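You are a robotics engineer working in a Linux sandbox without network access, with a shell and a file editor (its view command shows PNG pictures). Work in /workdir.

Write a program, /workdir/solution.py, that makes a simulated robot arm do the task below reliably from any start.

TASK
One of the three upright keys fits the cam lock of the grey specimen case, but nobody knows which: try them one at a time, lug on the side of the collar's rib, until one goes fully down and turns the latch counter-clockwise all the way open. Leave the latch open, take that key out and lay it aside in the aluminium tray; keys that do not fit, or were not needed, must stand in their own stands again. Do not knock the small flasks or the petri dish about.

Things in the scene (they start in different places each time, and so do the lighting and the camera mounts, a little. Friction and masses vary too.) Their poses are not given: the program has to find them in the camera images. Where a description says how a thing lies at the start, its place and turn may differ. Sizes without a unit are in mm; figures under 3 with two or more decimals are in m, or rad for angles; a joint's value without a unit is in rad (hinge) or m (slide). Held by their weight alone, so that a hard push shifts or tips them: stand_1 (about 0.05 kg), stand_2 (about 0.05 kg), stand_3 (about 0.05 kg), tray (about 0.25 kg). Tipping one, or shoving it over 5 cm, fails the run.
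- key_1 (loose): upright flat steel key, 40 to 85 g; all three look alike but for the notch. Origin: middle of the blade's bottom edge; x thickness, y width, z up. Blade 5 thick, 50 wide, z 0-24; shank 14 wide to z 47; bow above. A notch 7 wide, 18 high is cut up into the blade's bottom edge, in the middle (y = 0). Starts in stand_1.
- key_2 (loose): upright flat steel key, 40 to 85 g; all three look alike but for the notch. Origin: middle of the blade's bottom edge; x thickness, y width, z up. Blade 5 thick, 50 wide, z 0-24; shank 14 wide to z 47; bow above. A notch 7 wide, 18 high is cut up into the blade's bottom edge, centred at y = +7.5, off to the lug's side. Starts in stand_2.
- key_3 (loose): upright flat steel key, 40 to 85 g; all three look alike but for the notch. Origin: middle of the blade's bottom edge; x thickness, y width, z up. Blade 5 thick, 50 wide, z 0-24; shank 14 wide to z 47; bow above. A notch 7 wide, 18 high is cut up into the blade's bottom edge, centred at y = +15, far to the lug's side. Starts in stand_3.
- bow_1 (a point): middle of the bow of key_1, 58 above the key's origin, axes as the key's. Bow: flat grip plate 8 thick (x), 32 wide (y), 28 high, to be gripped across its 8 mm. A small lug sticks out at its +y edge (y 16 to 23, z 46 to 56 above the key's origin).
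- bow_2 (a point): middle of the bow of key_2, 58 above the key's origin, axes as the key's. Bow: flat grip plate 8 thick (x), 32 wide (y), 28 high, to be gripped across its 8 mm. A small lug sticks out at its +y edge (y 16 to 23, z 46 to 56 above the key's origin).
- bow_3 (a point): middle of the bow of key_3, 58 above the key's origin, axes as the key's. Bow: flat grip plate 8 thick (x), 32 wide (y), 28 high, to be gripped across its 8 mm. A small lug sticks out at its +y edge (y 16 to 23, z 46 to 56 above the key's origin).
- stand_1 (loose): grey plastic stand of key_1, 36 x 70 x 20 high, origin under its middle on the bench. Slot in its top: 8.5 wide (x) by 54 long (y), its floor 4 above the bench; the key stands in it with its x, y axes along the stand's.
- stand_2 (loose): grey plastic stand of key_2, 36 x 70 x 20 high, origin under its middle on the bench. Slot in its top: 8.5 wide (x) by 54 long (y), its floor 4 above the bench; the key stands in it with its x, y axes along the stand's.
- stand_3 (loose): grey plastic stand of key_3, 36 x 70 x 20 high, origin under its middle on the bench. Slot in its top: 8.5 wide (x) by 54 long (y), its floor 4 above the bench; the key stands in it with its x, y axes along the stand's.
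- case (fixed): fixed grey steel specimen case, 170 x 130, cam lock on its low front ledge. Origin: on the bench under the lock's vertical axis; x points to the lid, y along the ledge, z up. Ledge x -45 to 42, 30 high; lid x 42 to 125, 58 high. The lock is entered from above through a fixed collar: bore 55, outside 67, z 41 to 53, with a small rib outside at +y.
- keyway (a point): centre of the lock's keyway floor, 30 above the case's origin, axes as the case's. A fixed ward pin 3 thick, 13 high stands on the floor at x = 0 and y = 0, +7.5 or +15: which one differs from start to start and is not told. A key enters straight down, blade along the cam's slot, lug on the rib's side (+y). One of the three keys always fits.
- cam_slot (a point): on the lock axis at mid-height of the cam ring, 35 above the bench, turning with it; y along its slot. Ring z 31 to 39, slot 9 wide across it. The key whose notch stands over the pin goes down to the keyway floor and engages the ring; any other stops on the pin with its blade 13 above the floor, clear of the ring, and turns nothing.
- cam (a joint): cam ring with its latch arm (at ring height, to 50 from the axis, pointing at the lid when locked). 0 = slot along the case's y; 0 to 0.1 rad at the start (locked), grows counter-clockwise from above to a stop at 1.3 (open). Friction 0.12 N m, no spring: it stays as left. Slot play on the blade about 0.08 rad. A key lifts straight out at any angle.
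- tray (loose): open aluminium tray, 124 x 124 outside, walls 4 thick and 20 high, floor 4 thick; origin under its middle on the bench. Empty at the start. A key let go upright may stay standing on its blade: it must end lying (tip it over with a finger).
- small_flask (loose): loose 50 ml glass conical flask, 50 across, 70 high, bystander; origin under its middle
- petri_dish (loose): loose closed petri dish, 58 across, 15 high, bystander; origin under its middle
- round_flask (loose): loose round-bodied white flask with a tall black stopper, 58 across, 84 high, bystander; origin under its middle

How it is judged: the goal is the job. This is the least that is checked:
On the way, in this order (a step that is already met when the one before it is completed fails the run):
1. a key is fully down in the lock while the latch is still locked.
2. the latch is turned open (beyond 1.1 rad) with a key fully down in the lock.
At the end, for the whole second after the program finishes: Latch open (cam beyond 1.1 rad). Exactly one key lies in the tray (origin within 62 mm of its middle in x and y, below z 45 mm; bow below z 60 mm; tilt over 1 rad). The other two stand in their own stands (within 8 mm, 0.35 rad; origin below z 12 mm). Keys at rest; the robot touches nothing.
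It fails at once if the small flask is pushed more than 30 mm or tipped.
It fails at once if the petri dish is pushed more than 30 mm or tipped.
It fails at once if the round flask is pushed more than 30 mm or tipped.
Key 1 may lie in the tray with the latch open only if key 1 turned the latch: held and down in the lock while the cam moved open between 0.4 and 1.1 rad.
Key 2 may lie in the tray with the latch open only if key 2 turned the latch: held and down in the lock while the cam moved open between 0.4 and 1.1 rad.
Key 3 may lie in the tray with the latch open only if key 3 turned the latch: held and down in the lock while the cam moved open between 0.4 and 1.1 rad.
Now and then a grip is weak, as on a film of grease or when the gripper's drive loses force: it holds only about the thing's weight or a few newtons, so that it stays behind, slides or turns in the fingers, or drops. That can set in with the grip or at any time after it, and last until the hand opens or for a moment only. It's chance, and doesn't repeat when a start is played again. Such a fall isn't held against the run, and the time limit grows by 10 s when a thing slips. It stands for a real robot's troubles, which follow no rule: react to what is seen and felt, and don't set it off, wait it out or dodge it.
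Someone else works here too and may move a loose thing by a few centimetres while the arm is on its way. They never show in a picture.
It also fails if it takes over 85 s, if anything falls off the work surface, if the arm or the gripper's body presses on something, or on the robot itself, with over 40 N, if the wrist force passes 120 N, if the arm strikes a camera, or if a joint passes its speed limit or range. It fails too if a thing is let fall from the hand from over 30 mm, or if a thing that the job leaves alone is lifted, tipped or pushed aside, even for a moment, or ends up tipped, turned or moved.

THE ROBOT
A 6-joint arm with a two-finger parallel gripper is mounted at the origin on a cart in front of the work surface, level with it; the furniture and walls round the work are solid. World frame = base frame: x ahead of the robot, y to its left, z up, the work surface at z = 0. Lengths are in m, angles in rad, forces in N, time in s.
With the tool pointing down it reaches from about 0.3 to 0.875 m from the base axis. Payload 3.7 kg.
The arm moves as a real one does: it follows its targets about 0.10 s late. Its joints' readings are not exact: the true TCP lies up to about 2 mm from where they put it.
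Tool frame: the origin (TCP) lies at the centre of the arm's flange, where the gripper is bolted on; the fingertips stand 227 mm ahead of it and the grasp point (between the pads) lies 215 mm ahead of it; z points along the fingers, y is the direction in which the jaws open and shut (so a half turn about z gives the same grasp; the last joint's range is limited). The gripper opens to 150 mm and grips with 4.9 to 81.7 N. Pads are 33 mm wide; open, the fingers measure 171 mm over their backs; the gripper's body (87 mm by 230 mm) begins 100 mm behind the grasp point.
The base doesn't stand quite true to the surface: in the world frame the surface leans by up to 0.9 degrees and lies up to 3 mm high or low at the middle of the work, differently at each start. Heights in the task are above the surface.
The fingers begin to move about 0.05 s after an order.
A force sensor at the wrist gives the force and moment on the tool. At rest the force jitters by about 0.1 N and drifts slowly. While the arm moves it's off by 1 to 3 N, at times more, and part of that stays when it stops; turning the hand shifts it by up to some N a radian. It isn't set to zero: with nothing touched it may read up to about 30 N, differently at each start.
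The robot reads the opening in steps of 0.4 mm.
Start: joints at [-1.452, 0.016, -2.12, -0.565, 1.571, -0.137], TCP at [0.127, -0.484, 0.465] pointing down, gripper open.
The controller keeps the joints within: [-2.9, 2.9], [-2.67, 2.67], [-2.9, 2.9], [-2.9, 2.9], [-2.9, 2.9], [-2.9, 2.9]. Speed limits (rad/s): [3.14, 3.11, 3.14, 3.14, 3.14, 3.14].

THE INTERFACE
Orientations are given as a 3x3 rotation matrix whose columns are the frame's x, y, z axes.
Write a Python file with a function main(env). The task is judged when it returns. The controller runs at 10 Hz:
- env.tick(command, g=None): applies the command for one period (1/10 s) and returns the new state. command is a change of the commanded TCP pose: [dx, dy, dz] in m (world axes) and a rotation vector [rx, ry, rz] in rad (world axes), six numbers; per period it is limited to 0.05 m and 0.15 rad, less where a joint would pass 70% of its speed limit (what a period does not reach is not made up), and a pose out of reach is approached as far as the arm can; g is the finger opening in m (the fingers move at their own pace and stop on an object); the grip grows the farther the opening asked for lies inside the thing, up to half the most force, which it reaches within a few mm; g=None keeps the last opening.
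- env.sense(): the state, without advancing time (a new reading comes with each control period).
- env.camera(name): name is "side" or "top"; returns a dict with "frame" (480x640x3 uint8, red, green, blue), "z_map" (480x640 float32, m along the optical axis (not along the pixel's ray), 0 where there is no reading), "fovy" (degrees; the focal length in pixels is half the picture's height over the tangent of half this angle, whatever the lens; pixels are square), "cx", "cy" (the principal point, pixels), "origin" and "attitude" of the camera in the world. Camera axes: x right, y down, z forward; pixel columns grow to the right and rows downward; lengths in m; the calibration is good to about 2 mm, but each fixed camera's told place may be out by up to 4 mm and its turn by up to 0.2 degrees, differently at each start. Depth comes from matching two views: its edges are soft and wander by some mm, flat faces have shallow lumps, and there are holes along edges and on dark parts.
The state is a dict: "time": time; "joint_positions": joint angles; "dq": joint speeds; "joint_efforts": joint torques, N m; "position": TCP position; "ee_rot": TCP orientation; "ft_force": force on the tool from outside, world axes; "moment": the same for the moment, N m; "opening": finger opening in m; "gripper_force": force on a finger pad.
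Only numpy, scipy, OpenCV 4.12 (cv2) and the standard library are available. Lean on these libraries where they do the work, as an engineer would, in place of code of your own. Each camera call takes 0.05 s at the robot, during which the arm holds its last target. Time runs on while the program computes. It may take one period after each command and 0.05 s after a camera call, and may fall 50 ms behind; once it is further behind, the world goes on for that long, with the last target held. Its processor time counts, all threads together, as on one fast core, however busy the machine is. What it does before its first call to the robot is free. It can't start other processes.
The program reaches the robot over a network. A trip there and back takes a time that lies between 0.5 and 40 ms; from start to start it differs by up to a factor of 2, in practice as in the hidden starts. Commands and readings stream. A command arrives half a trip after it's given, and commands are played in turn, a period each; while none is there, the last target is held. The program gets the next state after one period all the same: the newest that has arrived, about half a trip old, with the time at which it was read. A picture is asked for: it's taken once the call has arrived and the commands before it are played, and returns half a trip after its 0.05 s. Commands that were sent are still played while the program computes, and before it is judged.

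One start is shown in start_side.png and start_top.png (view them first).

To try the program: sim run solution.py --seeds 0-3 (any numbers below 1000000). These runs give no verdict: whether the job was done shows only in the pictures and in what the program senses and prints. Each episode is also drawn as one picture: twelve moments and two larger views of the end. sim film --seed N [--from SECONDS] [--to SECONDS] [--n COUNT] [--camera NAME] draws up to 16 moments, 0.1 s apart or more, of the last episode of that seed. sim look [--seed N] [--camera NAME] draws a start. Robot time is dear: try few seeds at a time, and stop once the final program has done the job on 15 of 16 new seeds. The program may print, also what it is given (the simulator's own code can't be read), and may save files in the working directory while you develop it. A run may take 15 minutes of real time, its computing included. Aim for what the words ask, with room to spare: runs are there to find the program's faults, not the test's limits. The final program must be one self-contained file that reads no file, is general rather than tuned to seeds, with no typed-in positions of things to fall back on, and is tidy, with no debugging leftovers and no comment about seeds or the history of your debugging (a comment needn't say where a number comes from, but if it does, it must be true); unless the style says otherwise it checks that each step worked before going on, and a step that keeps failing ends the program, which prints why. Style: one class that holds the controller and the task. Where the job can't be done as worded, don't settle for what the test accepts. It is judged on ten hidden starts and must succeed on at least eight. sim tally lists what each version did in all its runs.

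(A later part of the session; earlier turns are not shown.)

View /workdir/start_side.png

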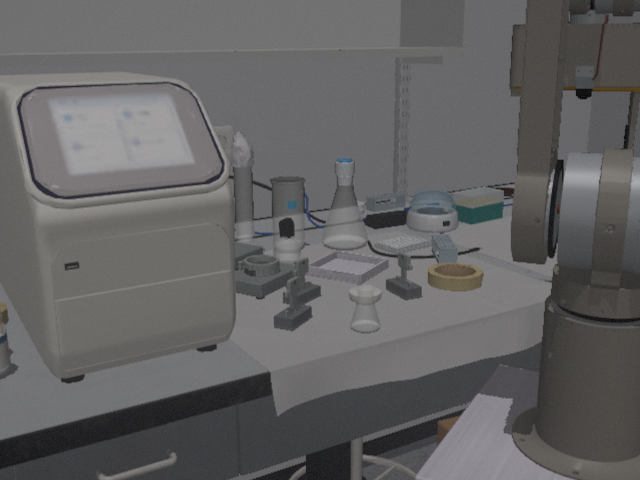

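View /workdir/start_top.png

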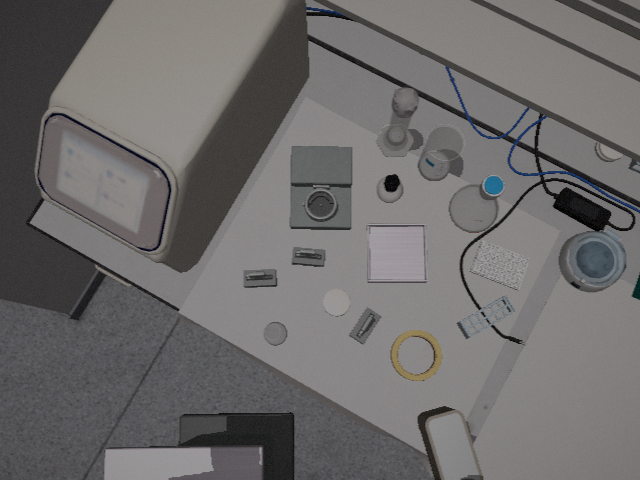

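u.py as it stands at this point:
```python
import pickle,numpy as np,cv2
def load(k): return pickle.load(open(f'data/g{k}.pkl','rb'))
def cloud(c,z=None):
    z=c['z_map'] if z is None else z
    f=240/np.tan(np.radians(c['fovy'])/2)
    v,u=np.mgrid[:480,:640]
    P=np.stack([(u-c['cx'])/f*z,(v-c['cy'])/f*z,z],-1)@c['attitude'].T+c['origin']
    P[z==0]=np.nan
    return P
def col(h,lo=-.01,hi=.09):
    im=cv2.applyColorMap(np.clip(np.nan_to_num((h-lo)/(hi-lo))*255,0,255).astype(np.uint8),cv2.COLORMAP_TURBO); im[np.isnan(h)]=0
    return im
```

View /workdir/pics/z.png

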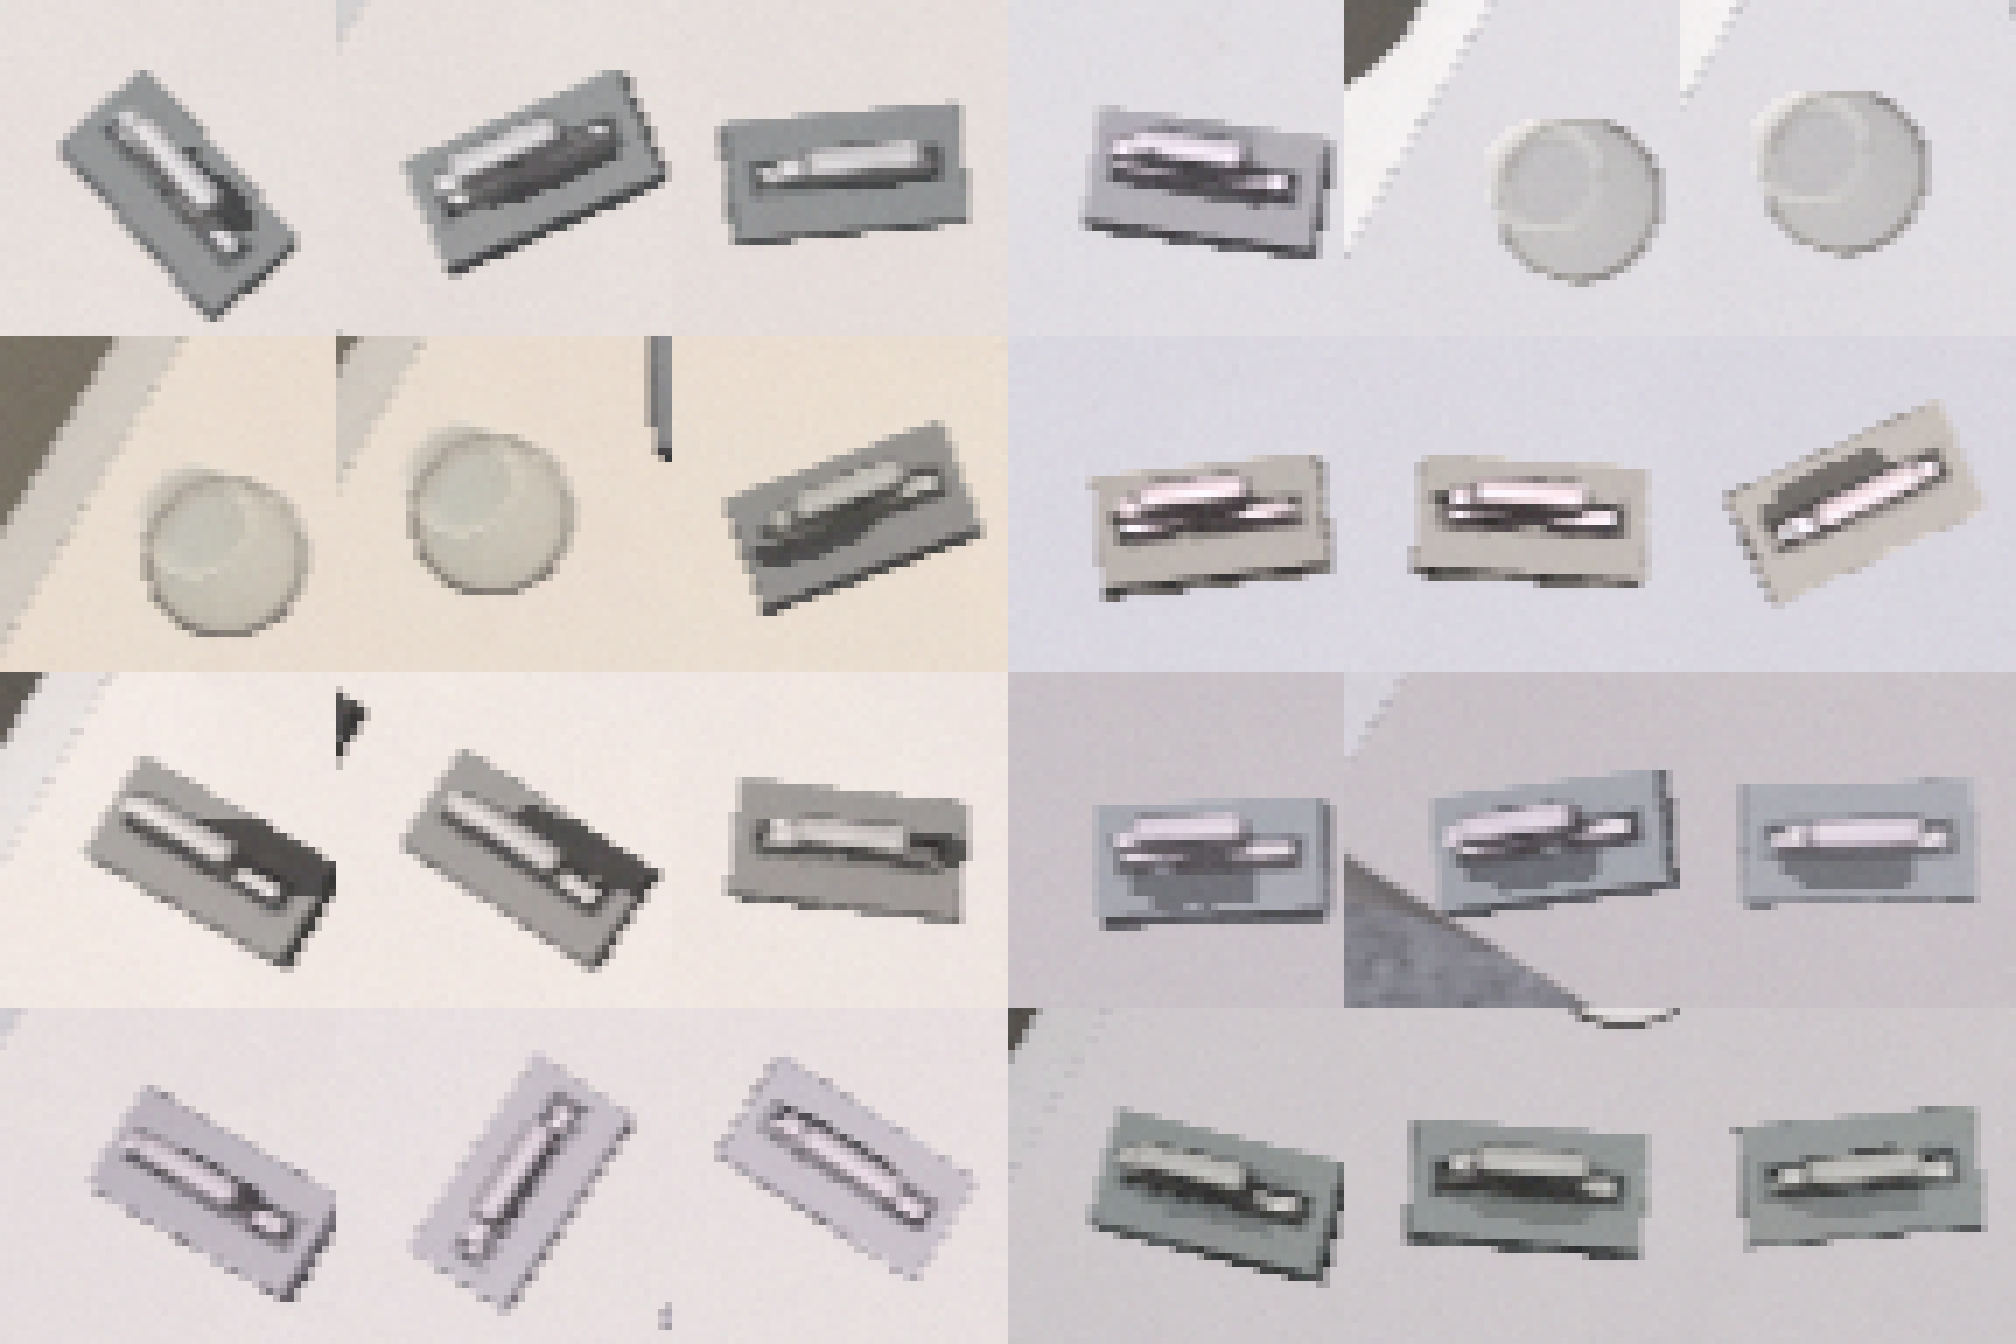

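```bash
cd /workdir; cat > e1.py <<'E'
import numpy as np, pickle
from scipy.spatial.transform import Rotation as Rot
def R(th,tilt=0):
    p=th-np.pi/2
    return np.array([[np.cos(p),np.sin(p),0],[np.sin(p),-np.cos(p),0],[0,0,-1]])@Rot.from_rotvec([0,tilt,0]).as_matrix()
def main(env):
    s=env.sense(); st={'p':s['position']+s['ee_rot'][:,2]*.215,'R':s['ee_rot']}; log=[]; pics=[]
    def tick(p,Rr,g=None):
        d=(p-Rr[:,2]*.215)-(st['p']-st['R'][:,2]*.215)
        s=env.tick(np.r_[d,Rot.from_matrix(Rr@st['R'].T).as_rotvec()],g); st['p'],st['R']=p,Rr
        log.append((p,Rr,g,s)); return s
    def move(p,Rr,n,g=None,w=4):
        p0,R0=st['p'],st['R']; rv=Rot.from_matrix(Rr@R0.T).as_rotvec(); p=np.array(p)
        for i in range(1,n+1):
            u=(1-np.cos(np.pi*i/n))/2
            tick(p0+(p-p0)*u,Rot.from_rotvec(rv*u).as_matrix()@R0,g)
        for i in range(w): tick(p,Rr,g)
    def pic(): pics.append((env.sense(),env.camera('top'),env.camera('side')))
    pic()
    move([.40,-.30,.13],R(0),14,.04);pic()
    move([.45,-.30,.13],R(np.pi/2-.6,.6),14,.04);pic()
    move([.45,-.30,.13],R(np.pi/2-.6,.6),1,.0);pic()
    move([.60,-.20,.16],R(-.4),16,.008);pic()
    move([.37,-.25,.13],R(-.4),12,0.)
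    move([.37,-.25,.03],R(-.4),8,0.)
    f0=env.sense()['ft_force']
    for i in range(50):
        s=tick(st['p']-[0,0,.0007],st['R'])
        if s['ft_force'][2]-f0[2]>5:break
    move(st['p'],st['R'],1,w=5);pic()
    move([.37,-.25,.13],R(-.4),8,0.)
    pickle.dump((log,pics),open('data/e1.pkl','wb'))
E
sim run e1.py --seeds 0; cat > v3.py <<'E'
from u import *
np.set_printoptions(precision=2,suppress=True,linewidth=200)
log,pics=pickle.load(open('data/e1.pkl','rb'))
for p,R,g,s in log:
    q=s['position']+s['ee_rot'][:,2]*.215
    print('%.2f'%s['time'],p*1e3,(q-p)*1e3,s['ft_force'],s['moment']*100,'%.1f %.1f'%(s['opening']*1e3,s['gripper_force']))
cv2.imwrite('pics/z.png',np.vstack([np.hstack([pics[i][j]['frame'][...,::-1] for i in r]) for r in((1,2,4),) for j in(1,2)]))
E
python3 v3.py
```

View /workdir/pics/z.png

```text
seed 0: ran (15.05 s)
  peaks (forces smoothed over 0.04 s; joint_speed as a share of its limit): {'wrist_N': 23.13, 'joint_speed': 0.62}
seed 0 drawn, picture: /workdir/pics/film_15_0.png
1 run
0.22 [ 129.89 -480.89  248.17] [-3.05 -2.13  1.39] [  5.14  11.46 -18.98] [36.18  2.99 11.57] 147.1 0.0
0.32 [ 140.01 -474.12  243.74] [-9.21 -6.8   4.26] [  4.8   10.96 -17.59] [31.97  8.11 11.05] 132.1 0.0
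0.42 [ 156.3  -463.21  236.61] [-15.09 -10.82   6.86] [  3.78  10.73 -18.64] [35.32  5.56 11.29] 114.9 0.0
0.52 [ 177.96 -448.7   227.14] [-20.24 -14.28   9.16] [  5.15  11.41 -19.69] [35.45  5.82 10.36] 97.3 0.0
0.62 [ 203.89 -431.34  215.79] [-24.38 -17.16  11.65] [  3.8   11.84 -19.75] [35.5   4.56 11.07] 79.7 0.0
0.72 [ 232.8  -411.98  203.15] [-27.27 -19.28  13.55] [  3.85   9.68 -18.91] [39.46  1.03 12.75] 61.7 0.0
0.82 [ 263.23 -391.59  189.83] [-28.83 -20.29  14.31] [  2.9   11.15 -17.82] [40.9  -0.51 12.23] 45.2 0.0
0.92 [ 293.67 -371.21  176.52] [-28.99 -20.27  14.32] [  5.28  10.13 -21.46] [41.67 -1.89 10.39] 40.6 0.0
1.02 [ 322.57 -351.85  163.87] [-27.72 -19.18  13.64] [  8.19  11.95 -19.34] [43.94 -4.29 11.91] 40.2 0.0
1.12 [ 348.51 -334.49  152.53] [-25.08 -17.12  12.28] [  5.23  12.49 -19.11] [45.07 -5.4  11.92] 39.8 0.0
1.22 [ 370.16 -319.98  143.05] [-21.22 -14.16  10.28] [  8.48  11.91 -20.26] [41.78 -9.76 12.25] 39.8 0.0
1.32 [ 386.46 -309.07  135.93] [-16.82  -9.89   7.2 ] [  4.77  11.81 -20.25] [48.81 -7.66 11.7 ] 39.8 0.0
1.42 [ 396.57 -302.3   131.5 ] [-11.07  -5.73   4.39] [  6.23  11.77 -20.73] [47.4  -8.51 11.64] 39.8 0.0
1.52 [ 400. -300.  130.] [-4.68 -1.4   1.51] [  7.45  12.76 -19.64] [ 48.19 -11.34  10.83] 39.8 0.0
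1.62 [ 400. -300.  130.] [-0.9   0.43  0.27] [  6.6   11.95 -19.13] [46.62 -7.76 11.3 ] 39.8 0.0
1.72 [ 400. -300.  130.] [-0.29 -0.05  0.69] [  6.41  11.71 -19.19] [43.16 -3.31 12.79] 39.8 0.0
1.82 [ 400. -300.  130.] [-0.14 -0.22  0.86] [  6.36  11.39 -19.46] [43.16 -2.95 11.08] 39.8 0.0
1.92 [ 400. -300.  130.] [-0.1  -0.4   0.96] [  6.53  11.34 -19.26] [44.16 -3.11 11.64] 39.8 0.0
2.14 [ 400.63 -300.    130.  ] [-0.23 -1.19  1.54] [  5.92  11.89 -19.34] [43.95 -3.83 11.72] 39.8 0.0
2.24 [ 402.48 -300.    130.  ] [-1.   -2.37  2.24] [  6.27  10.57 -18.82] [42.89 -0.63 12.98] 39.8 0.0
2.34 [ 405.45 -300.    130.  ] [-2.12 -2.45  2.24] [  6.53  11.73 -19.29] [46.21  1.17 12.88] 39.8 0.0
2.44 [ 409.41 -300.    130.  ] [-2.98 -2.46  2.3 ] [  6.09  12.14 -20.02] [50.64  5.92 16.  ] 39.8 0.0
2.54 [ 414.15 -300.    130.  ] [-3.6  -2.41  2.4 ] [  4.2   11.03 -18.77] [56.9  11.06 16.35] 39.8 0.0
2.64 [ 419.44 -300.    130.  ] [-4.   -2.3   2.48] [  5.96  11.17 -19.33] [62.94 17.61 18.82] 39.8 0.0
2.74 [ 425. -300.  130.] [-4.24 -2.11  2.46] [  6.36  13.04 -20.97] [71.28 26.6  20.77] 39.8 0.0
2.84 [ 430.56 -300.    130.  ] [-4.49 -2.05  2.26] [  5.24  11.17 -19.15] [72.95 38.96 21.45] 39.8 0.0
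2.94 [ 435.85 -300.    130.  ] [-4.4  -1.69  1.79] [  6.28  12.17 -19.74] [75.95 48.08 23.92] 39.8 0.0
3.04 [ 440.59 -300.    130.  ] [-3.79 -0.86  1.11] [  5.03  11.46 -18.37] [79.81 57.34 25.89] 39.8 0.0
3.14 [ 444.55 -300.    130.  ] [-3.27 -0.55  0.4 ] [  4.89  11.21 -19.71] [77.06 69.38 27.04] 39.8 0.0
3.24 [ 447.52 -300.    130.  ] [-2.61 -0.47 -0.16] [  5.45  10.66 -19.55] [77.46 74.96 27.38] 39.8 0.0
3.34 [ 449.37 -300.    130.  ] [-1.74 -0.52 -0.49] [  4.93  10.29 -20.5 ] [76.63 82.18 27.77] 39.8 0.0
3.44 [ 450. -300.  130.] [-0.9  -0.45 -0.74] [  4.46  10.95 -19.73] [75.51 85.64 27.07] 39.8 0.0
3.54 [ 450. -300.  130.] [-0.23 -0.37 -0.36] [  4.85  11.11 -20.77] [75.86 86.14 29.36] 39.8 0.0
3.64 [ 450. -300.  130.] [ 0.15 -0.37  0.52] [  4.59  10.83 -20.54] [74.83 86.69 28.29] 39.8 0.0
3.74 [ 450. -300.  130.] [ 0.26 -0.35  0.79] [  4.71  10.87 -20.26] [75.55 86.52 27.88] 39.8 0.0
3.84 [ 450. -300.  130.] [ 0.32 -0.36  1.  ] [  4.87  10.89 -20.13] [73.68 85.26 25.83] 39.8 0.0
4.07 [ 450. -300.  130.] [ 0.36 -0.35  1.05] [  4.74  10.98 -19.98] [73.53 86.76 27.97] 37.2 0.0
4.17 [ 450. -300.  130.] [ 0.36 -0.35  1.06] [  4.7   10.86 -20.14] [75.33 85.86 28.31] 22.2 0.0
4.27 [ 450. -300.  130.] [ 0.31 -0.43  1.07] [  4.89  10.92 -20.1 ] [75.6  84.51 27.16] 5.4 0.0
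4.37 [ 450. -300.  130.] [ 0.3  -0.44  1.06] [  4.81  11.02 -20.24] [75.91 85.48 27.82] 0.8 0.0
4.47 [ 450. -300.  130.] [ 0.3  -0.45  1.06] [  4.78  11.   -20.33] [74.91 84.68 28.47] 0.4 0.0
4.69 [ 451.44 -299.04  130.29] [-1.14 -1.43  1.01] [  4.34  10.5  -19.78] [74.25 86.75 27.75] 3.4 0.0
4.79 [ 455.71 -296.19  131.14] [-4.66 -3.42 -0.76] [  3.99  10.47 -20.73] [74.04 90.14 24.81] 7.3 0.0
4.89 [ 462.64 -291.57  132.53] [-7.49 -5.26 -1.99] [  4.66  10.44 -19.55] [76.76 84.94 25.91] 8.0 0.0
4.99 [ 471.97 -285.36  134.39] [-9.83 -6.8  -2.79] [  6.04  10.93 -19.87] [76.83 79.94 26.39] 8.0 0.0
5.09 [ 483.33 -277.78  136.67] [-11.69  -8.01  -3.29] [  3.78  11.11 -21.76] [79.34 74.11 26.5 ] 8.0 0.0
5.19 [ 496.3  -269.13  139.26] [-13.01  -8.95  -3.43] [  4.17   8.64 -20.61] [81.4  63.98 25.57] 8.0 0.0
5.29 [ 510.37 -259.75  142.07] [-13.75  -9.58  -3.14] [  6.31   9.93 -20.61] [83.85 54.04 25.29] 8.0 0.0
5.39 [ 525. -250.  145.] [-13.94  -9.95  -2.5 ] [  4.61  12.76 -21.02] [82.01 43.27 25.74] 8.0 0.0
5.49 [ 539.63 -240.25  147.93] [-13.65 -10.03  -1.73] [  5.01  10.31 -17.89] [79.7  33.37 22.21] 8.0 0.0
5.59 [ 553.7  -230.87  150.74] [-13.08 -10.03  -0.97] [  4.7   12.54 -17.78] [77.16 23.59 21.46] 8.0 0.0
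5.69 [ 566.67 -222.22  153.33] [-11.99  -9.43  -0.44] [  7.25  11.72 -16.78] [71.5  13.13 19.38] 8.0 0.0
5.79 [ 578.03 -214.64  155.61] [-10.59  -8.57  -0.13] [  7.13   9.43 -18.04] [67.    5.56 17.64] 8.0 0.0
5.89 [ 587.36 -208.43  157.47] [-8.69 -7.48  1.08] [  6.95   9.18 -17.48] [61.87 -1.89 16.9 ] 8.0 0.0
5.99 [ 594.29 -203.81  158.86] [-6.46 -6.12  1.87] [  8.4   11.82 -18.16] [57.57 -5.47 15.35] 8.0 0.0
6.09 [ 598.56 -200.96  159.71] [-4.13 -4.51  2.14] [  7.55  11.61 -19.21] [53.13 -7.88 13.96] 8.0 0.0
6.19 [ 600. -200.  160.] [-1.59 -2.76  2.45] [  6.99  10.14 -18.61] [ 47.31 -10.42  12.57] 8.0 0.0
6.29 [ 600. -200.  160.] [-0.36 -1.43  2.1 ] [  6.48  10.41 -18.82] [ 47.8  -11.32  12.76] 8.0 0.0
6.39 [ 600. -200.  160.] [-0.61 -0.82  1.21] [  6.82  10.78 -19.12] [48.6  -8.54 12.77] 8.0 0.0
6.49 [ 600. -200.  160.] [-0.71 -0.54  0.77] [  6.54  10.91 -19.2 ] [48.75 -8.65 12.3 ] 8.0 0.0
6.59 [ 600. -200.  160.] [-0.53 -0.5   0.71] [  6.64  10.86 -19.11] [48.39 -8.19 12.09] 8.0 0.0
6.82 [ 596.08 -200.85  159.49] [3.3  0.49 0.97] [  7.38  10.79 -19.03] [ 49.   -14.53  11.92] 5.0 0.0
6.92 [ 584.59 -203.35  157.99] [10.5   2.56  1.13] [  6.74  11.34 -18.07] [ 51.97 -18.36  13.08] 0.8 0.0
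7.02 [ 566.32 -207.32  155.61] [16.85  4.    1.83] [  7.39  10.79 -18.38] [ 50.54 -16.05  13.18] 0.4 0.0
7.12 [ 542.5 -212.5  152.5] [22.18  5.08  2.61] [  6.85  12.13 -17.86] [ 51.23 -15.99  13.18] 0.4 0.0
7.22 [ 514.76 -218.53  148.88] [26.07  5.83  3.22] [  6.77  12.25 -19.2 ] [ 49.9  -13.42  11.41] 0.4 0.0
7.32 [ 485. -225.  145.] [28.11  6.26  3.55] [  8.01  11.94 -18.68] [ 48.63 -11.59  12.67] 0.4 0.0
7.42 [ 455.24 -231.47  141.12] [28.2   6.29  3.63] [  5.27  11.56 -18.11] [48.21 -7.83 11.89] 0.4 0.0
7.52 [ 427.5 -237.5  137.5] [26.33  5.95  3.43] [  6.79  10.88 -19.25] [47.76 -6.61 11.94] 0.4 0.0
7.62 [ 403.68 -242.68  134.39] [22.68  5.25  3.  ] [  6.21  10.69 -20.19] [48.97 -4.96 13.7 ] 0.4 0.0
7.72 [ 385.41 -246.65  132.01] [17.43  4.21  2.34] [  5.77  11.58 -19.68] [47.24 -2.2  11.04] 0.4 0.0
7.82 [ 373.92 -249.15  130.51] [10.97  2.89  1.52] [  6.41  11.61 -19.6 ] [46.24 -0.75 13.26] 0.4 0.0
7.92 [ 370. -250.  130.] [3.85 1.25 0.67] [  5.72  12.35 -18.44] [48.07  0.65 11.86] 0.4 0.0
8.02 [ 370. -250.  130.] [ 0.17 -0.07  0.5 ] [  6.14  10.48 -19.15] [48.15 -3.52 12.67] 0.4 0.0
8.12 [ 370. -250.  130.] [ 0.13 -0.41  0.72] [  6.86  11.17 -18.86] [50.12 -8.94 12.81] 0.4 0.0
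8.22 [ 370. -250.  130.] [ 0.18 -0.44  0.77] [  6.83  11.05 -18.91] [50.55 -8.36 13.24] 0.4 0.0
8.32 [ 370. -250.  130.] [ 0.2  -0.46  0.79] [  6.87  11.05 -18.9 ] [48.52 -8.56 11.53] 0.4 0.0
8.42 [ 370.   -250.    126.19] [ 0.57 -0.81  4.75] [  6.49  10.95 -18.26] [49.48 -6.49 12.15] 0.4 0.0
8.52 [ 370.   -250.    115.36] [ 1.22 -1.4  12.34] [  6.29  11.56 -17.92] [46.43 -7.82 10.75] 0.4 0.0
8.62 [ 370.   -250.     99.13] [ 1.4  -1.58 18.04] [  7.09   9.28 -19.06] [49.44 -7.92 12.33] 0.4 0.0
8.72 [ 370. -250.   80.] [ 1.24 -1.42 20.81] [  7.1   10.35 -16.93] [47.93 -9.29 12.44] 0.4 0.0
8.82 [ 370.   -250.     60.87] [ 0.84 -1.05 20.47] [  6.88  11.34 -20.47] [49.7  -6.65 12.14] 0.4 0.0
8.92 [ 370.   -250.     44.64] [ 0.29 -0.54 17.13] [  6.01  10.98 -18.25] [48.64 -7.22 12.64] 0.4 0.0
9.02 [ 370.   -250.     33.81] [-0.32  0.01 11.31] [  6.33  10.61 -19.11] [49.36 -5.89 12.21] 0.4 0.0
9.12 [ 370. -250.   30.] [-0.81  0.47  3.93] [  6.1   10.3  -19.33] [49.96 -8.85 11.83] 0.4 0.0
9.22 [ 370. -250.   30.] [-0.77  0.43 -0.13] [  6.48  10.42 -19.82] [47.83 -8.27 12.3 ] 0.4 0.0
9.32 [ 370. -250.   30.] [-0.13 -0.17  0.43] [  6.86  10.74 -18.94] [48.35 -9.23 13.5 ] 0.4 0.0
9.42 [ 370. -250.   30.] [ 0.16 -0.44  1.03] [  6.82  10.88 -18.87] [49.98 -7.05 13.43] 0.4 0.0
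9.52 [ 370. -250.   30.] [ 0.18 -0.59  1.19] [  6.74  10.81 -19.28] [48.95 -8.19 11.06] 0.4 0.0
9.62 [ 370.  -250.    29.3] [ 0.27 -0.76  2.03] [  7.21  10.73 -18.97] [48.72 -7.71 11.79] 0.4 0.0
9.72 [ 370.  -250.    28.6] [ 0.42 -0.95  2.57] [  6.48  10.49 -19.19] [48.36 -8.94 12.08] 0.4 0.0
9.82 [ 370.  -250.    27.9] [ 0.18 -0.74  2.15] [  6.98  10.7  -19.17] [49.18 -7.74 12.04] 0.4 0.0
9.92 [ 370.  -250.    27.2] [ 0.   -0.59  1.75] [  6.68  10.94 -18.97] [48.24 -8.51 12.16] 0.4 0.0
10.02 [ 370.  -250.    26.5] [-0.11 -0.52  1.54] [  6.37  10.87 -19.26] [48.99 -6.82 11.54] 0.4 0.0
10.12 [ 370.  -250.    25.8] [-0.14 -0.5   1.46] [  7.06  10.91 -19.09] [49.35 -8.43 12.23] 0.4 0.0
10.22 [ 370.  -250.    25.1] [-0.15 -0.48  1.41] [  6.5   10.95 -18.99] [48.59 -8.19 11.67] 0.4 0.0
10.32 [ 370.  -250.    24.4] [-0.16 -0.48  1.4 ] [  6.81  10.49 -18.94] [47.45 -8.88 12.04] 0.4 0.0
10.42 [ 370.  -250.    23.7] [-0.17 -0.48  1.39] [  6.73  10.97 -18.73] [48.27 -8.31 13.92] 0.4 0.0
10.52 [ 370. -250.   23.] [-0.17 -0.47  1.39] [  6.78  10.9  -18.99] [49.47 -8.87 12.97] 0.4 0.0
10.62 [ 370.  -250.    22.3] [-0.17 -0.47  1.39] [  6.91  10.69 -18.89] [49.71 -8.26 11.73] 0.4 0.0
10.72 [ 370.  -250.    21.6] [-0.16 -0.48  1.39] [  6.85  10.71 -18.34] [47.39 -7.   12.31] 0.4 0.0
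10.82 [ 370.  -250.    20.9] [-0.17 -0.47  1.38] [  6.58  10.53 -18.79] [48.61 -8.56 13.19] 0.4 0.0
10.92 [ 370.  -250.    20.2] [-0.18 -0.47  1.38] [  7.01  10.81 -18.93] [48.48 -8.37 13.43] 0.4 0.0
11.02 [ 370.  -250.    19.5] [-0.19 -0.49  1.39] [  6.95  10.77 -19.01] [49.12 -7.42 12.53] 0.4 0.0
11.12 [ 370.  -250.    18.8] [-0.19 -0.49  1.38] [  6.4   10.51 -19.28] [48.42 -7.63 11.94] 0.4 0.0
11.22 [ 370.  -250.    18.1] [-0.18 -0.49  1.38] [  6.27  11.07 -19.67] [47.94 -7.38 12.4 ] 0.4 0.0
11.32 [ 370.  -250.    17.4] [-0.19 -0.48  1.38] [  6.26  10.55 -19.2 ] [48.74 -7.51 12.44] 0.4 0.0
11.42 [ 370.  -250.    16.7] [-0.19 -0.49  1.38] [  6.49  10.47 -19.56] [48.   -6.24 13.57] 0.4 0.0
11.52 [ 370. -250.   16.] [-0.18 -0.48  1.38] [  6.56  10.8  -19.43] [50.   -8.27 11.92] 0.4 0.0
11.62 [ 370.  -250.    15.3] [-0.18 -0.49  1.39] [  6.48  10.8  -18.96] [50.53 -7.67 13.4 ] 0.4 0.0
11.72 [ 370.  -250.    14.6] [-0.19 -0.48  1.38] [  6.8   10.65 -18.9 ] [49.05 -7.33 13.64] 0.4 0.0
11.82 [ 370.  -250.    13.9] [-0.16 -0.51  1.59] [-1.25 17.11 -0.94] [226.27 183.6   21.42] 0.4 9.1
11.92 [ 370.  -250.    13.9] [-0.16 -0.51  1.59] [-1.51 17.58  2.93] [237.61 199.18  20.88] 0.4 11.0
12.02 [ 370.  -250.    13.9] [-0.16 -0.51  1.6 ] [-1.01 17.21  1.16] [226.26 184.78  19.64] 0.4 10.1
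12.12 [ 370.  -250.    13.9] [-0.17 -0.51  1.59] [-0.99 17.23  1.16] [225.72 184.94  21.22] 0.4 10.1
12.22 [ 370.  -250.    13.9] [-0.18 -0.5   1.58] [-1.12 17.28  1.22] [224.66 186.01  20.93] 0.4 10.1
12.32 [ 370.  -250.    13.9] [-0.18 -0.5   1.58] [-1.03 17.2   1.16] [225.59 185.23  20.23] 0.4 10.1
12.42 [ 370.  -250.    13.9] [-0.16 -0.5   1.59] [-1.1  17.21  1.12] [226.61 185.65  20.08] 0.4 10.1
12.64 [ 370.   -250.     18.32] [-0.31 -0.38 -2.72] [  7.65  10.12 -18.  ] [ 32.05 -27.92  10.89] 0.4 0.4
12.74 [ 370.  -250.    30.9] [ -1.83   1.04 -12.67] [  6.36  10.65 -19.85] [50.72 -7.93 11.62] 0.4 0.0
12.84 [ 370.   -250.     49.74] [ -2.13   1.32 -19.79] [  5.41  11.18 -19.86] [49.26 -7.95 12.57] 0.4 0.0
12.94 [ 370.   -250.     71.95] [ -1.73   0.94 -23.09] [  6.81  10.34 -19.74] [48.49 -8.23 11.52] 0.4 0.0
13.04 [ 370.   -250.     94.16] [ -1.09   0.35 -22.64] [  7.67   9.91 -18.26] [47.97 -9.28 10.69] 0.4 0.0
13.14 [ 370. -250.  113.] [ -0.41  -0.27 -18.66] [  7.26   9.28 -18.34] [48.41 -7.75 11.87] 0.4 0.0
13.24 [ 370.   -250.    125.58] [  0.15  -0.8  -11.85] [  6.58  11.21 -19.11] [48.53 -5.78 13.15] 0.4 0.0
13.34 [ 370. -250.  130.] [ 0.53 -1.14 -3.38] [  7.34  10.6  -17.85] [50.74 -6.66 11.68] 0.4 0.0
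13.44 [ 370. -250.  130.] [ 0.38 -1.01  1.26] [  6.26  11.47 -18.12] [49.51 -5.79 12.46] 0.4 0.0
13.54 [ 370. -250.  130.] [-0.35 -0.33  0.62] [  6.46  11.68 -19.29] [51.62 -7.17 12.87] 0.4 0.0
13.64 [ 370. -250.  130.] [-0.62 -0.09  0.07] [  6.62  10.64 -19.4 ] [48.65 -8.67 13.2 ] 0.4 0.0
13.74 [ 370. -250.  130.] [-0.59 -0.12  0.03] [  6.76  10.73 -19.14] [46.72 -8.06 11.95] 0.4 0.0
```

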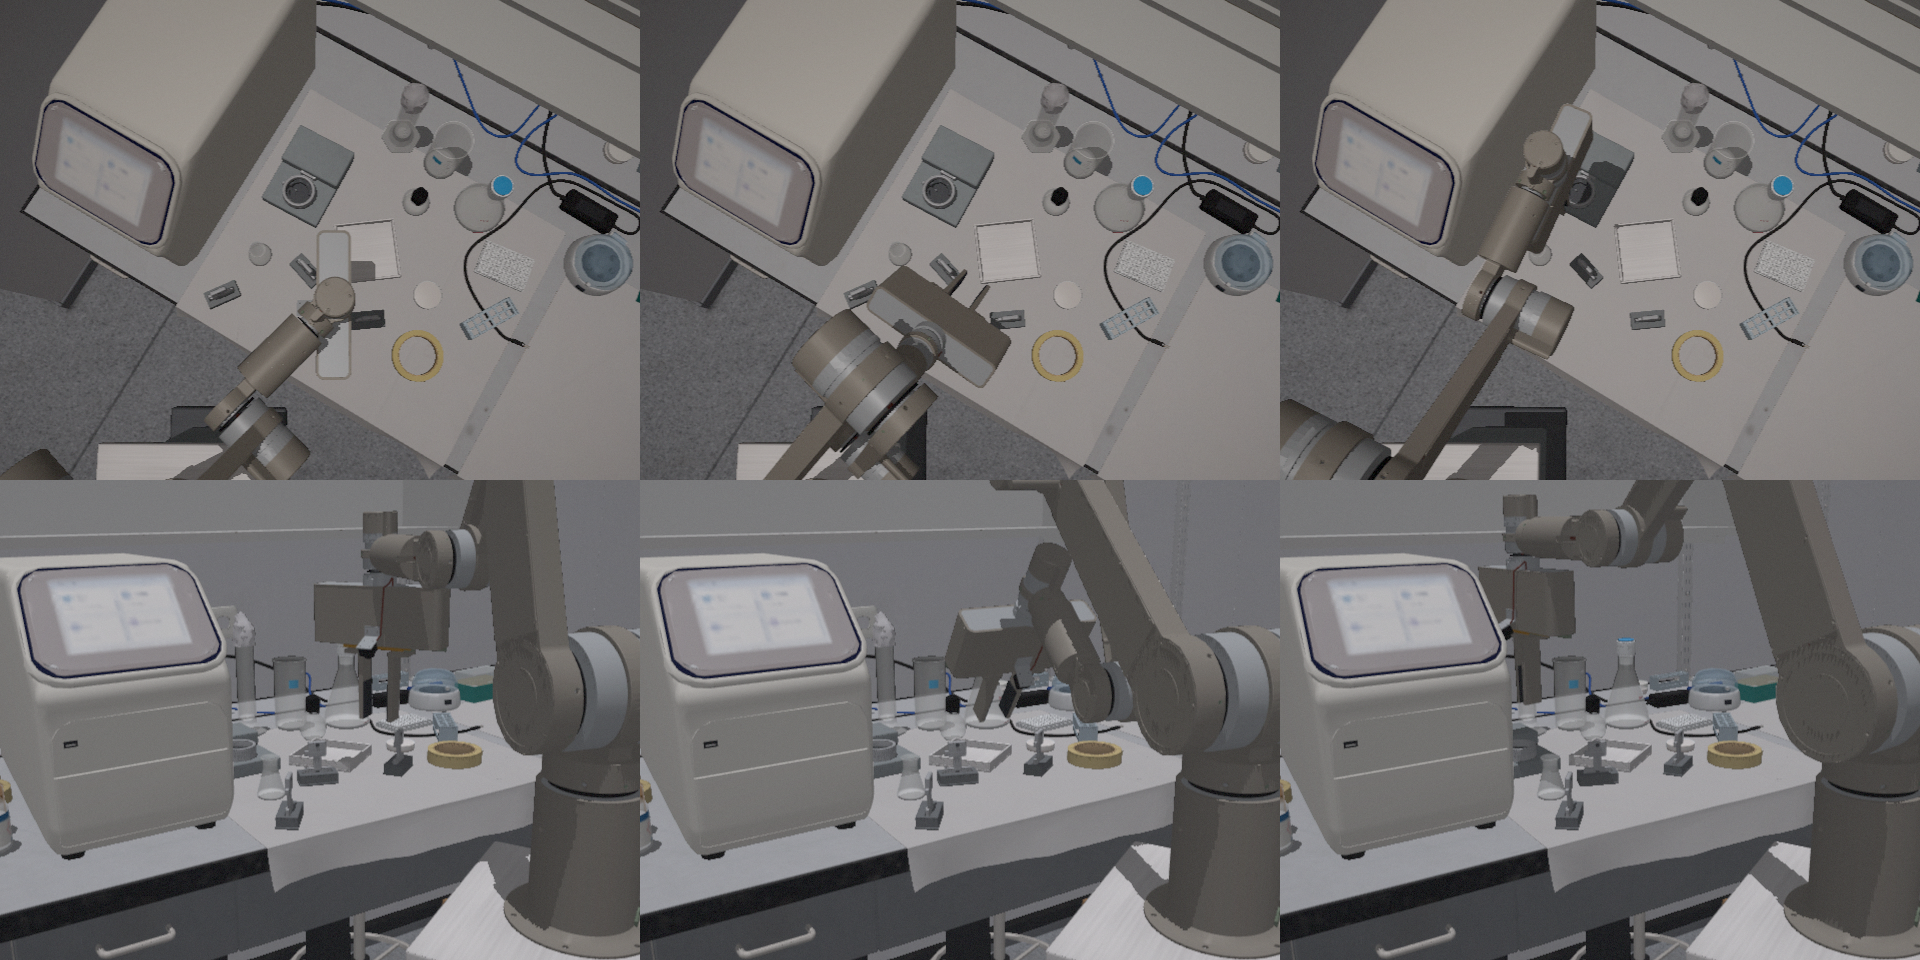

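```bash
cd /workdir; cat > v4.py <<'E'
from u import *
log,pics=pickle.load(open('data/e1.pkl','rb'))
def z(c,sl,k): return cv2.resize(np.clip(c['frame'][sl][...,::-1]*1.6,0,255).astype(np.uint8),None,fx=k,fy=k,interpolation=cv2.INTER_NEAREST)
a=z(pics[1][1],np.s_[220:390,285:385],6); b=z(pics[4][1],np.s_[90:260,230:330],6); c=z(pics[1][2],np.s_[85:255,305:455],6)
cv2.imwrite('pics/z.png',np.hstack([a,b,c]))
for i in (1,4,5):
    s,t,_=pics[i]; P=cloud(t); L=(P-s['position'])@s['ee_rot']
    m=(abs(L[...,0])<.02)&(abs(L[...,1])>.06)&(abs(L[...,1])<.1)&(L[...,2]<.1)&(L[...,2]>-.02)
    print(np.median(L[m],0),m.sum())
L=[];
for k,(u,v) in enumerate([(299,191),(276,209),(318,203),(301,209),(311,196),(333,221),(286,204)]):
    d=load(k);im=np.mean([x['frame'] for x in d['top']],0)[v-27:v+27,u-27:u+27,::-1]*1.8
    L.append(cv2.resize(np.clip(im,0,255).astype(np.uint8),None,fx=9,fy=9,interpolation=cv2.INTER_NEAREST))
L.append(L[0]*0)
cv2.imwrite('pics/z2.png',np.vstack([np.hstack(L[:4]),np.hstack(L[4:])]))
E
python3 v4.py
```

View /workdir/pics/z.png

View /workdir/pics/z2.png

```text
[ 0.0004127   0.06121981 -0.00077592] 1328
[ 0.00133959 -0.08074688 -0.00077271] 582
[ 0.00540243 -0.06952269 -0.00121661] 820
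```

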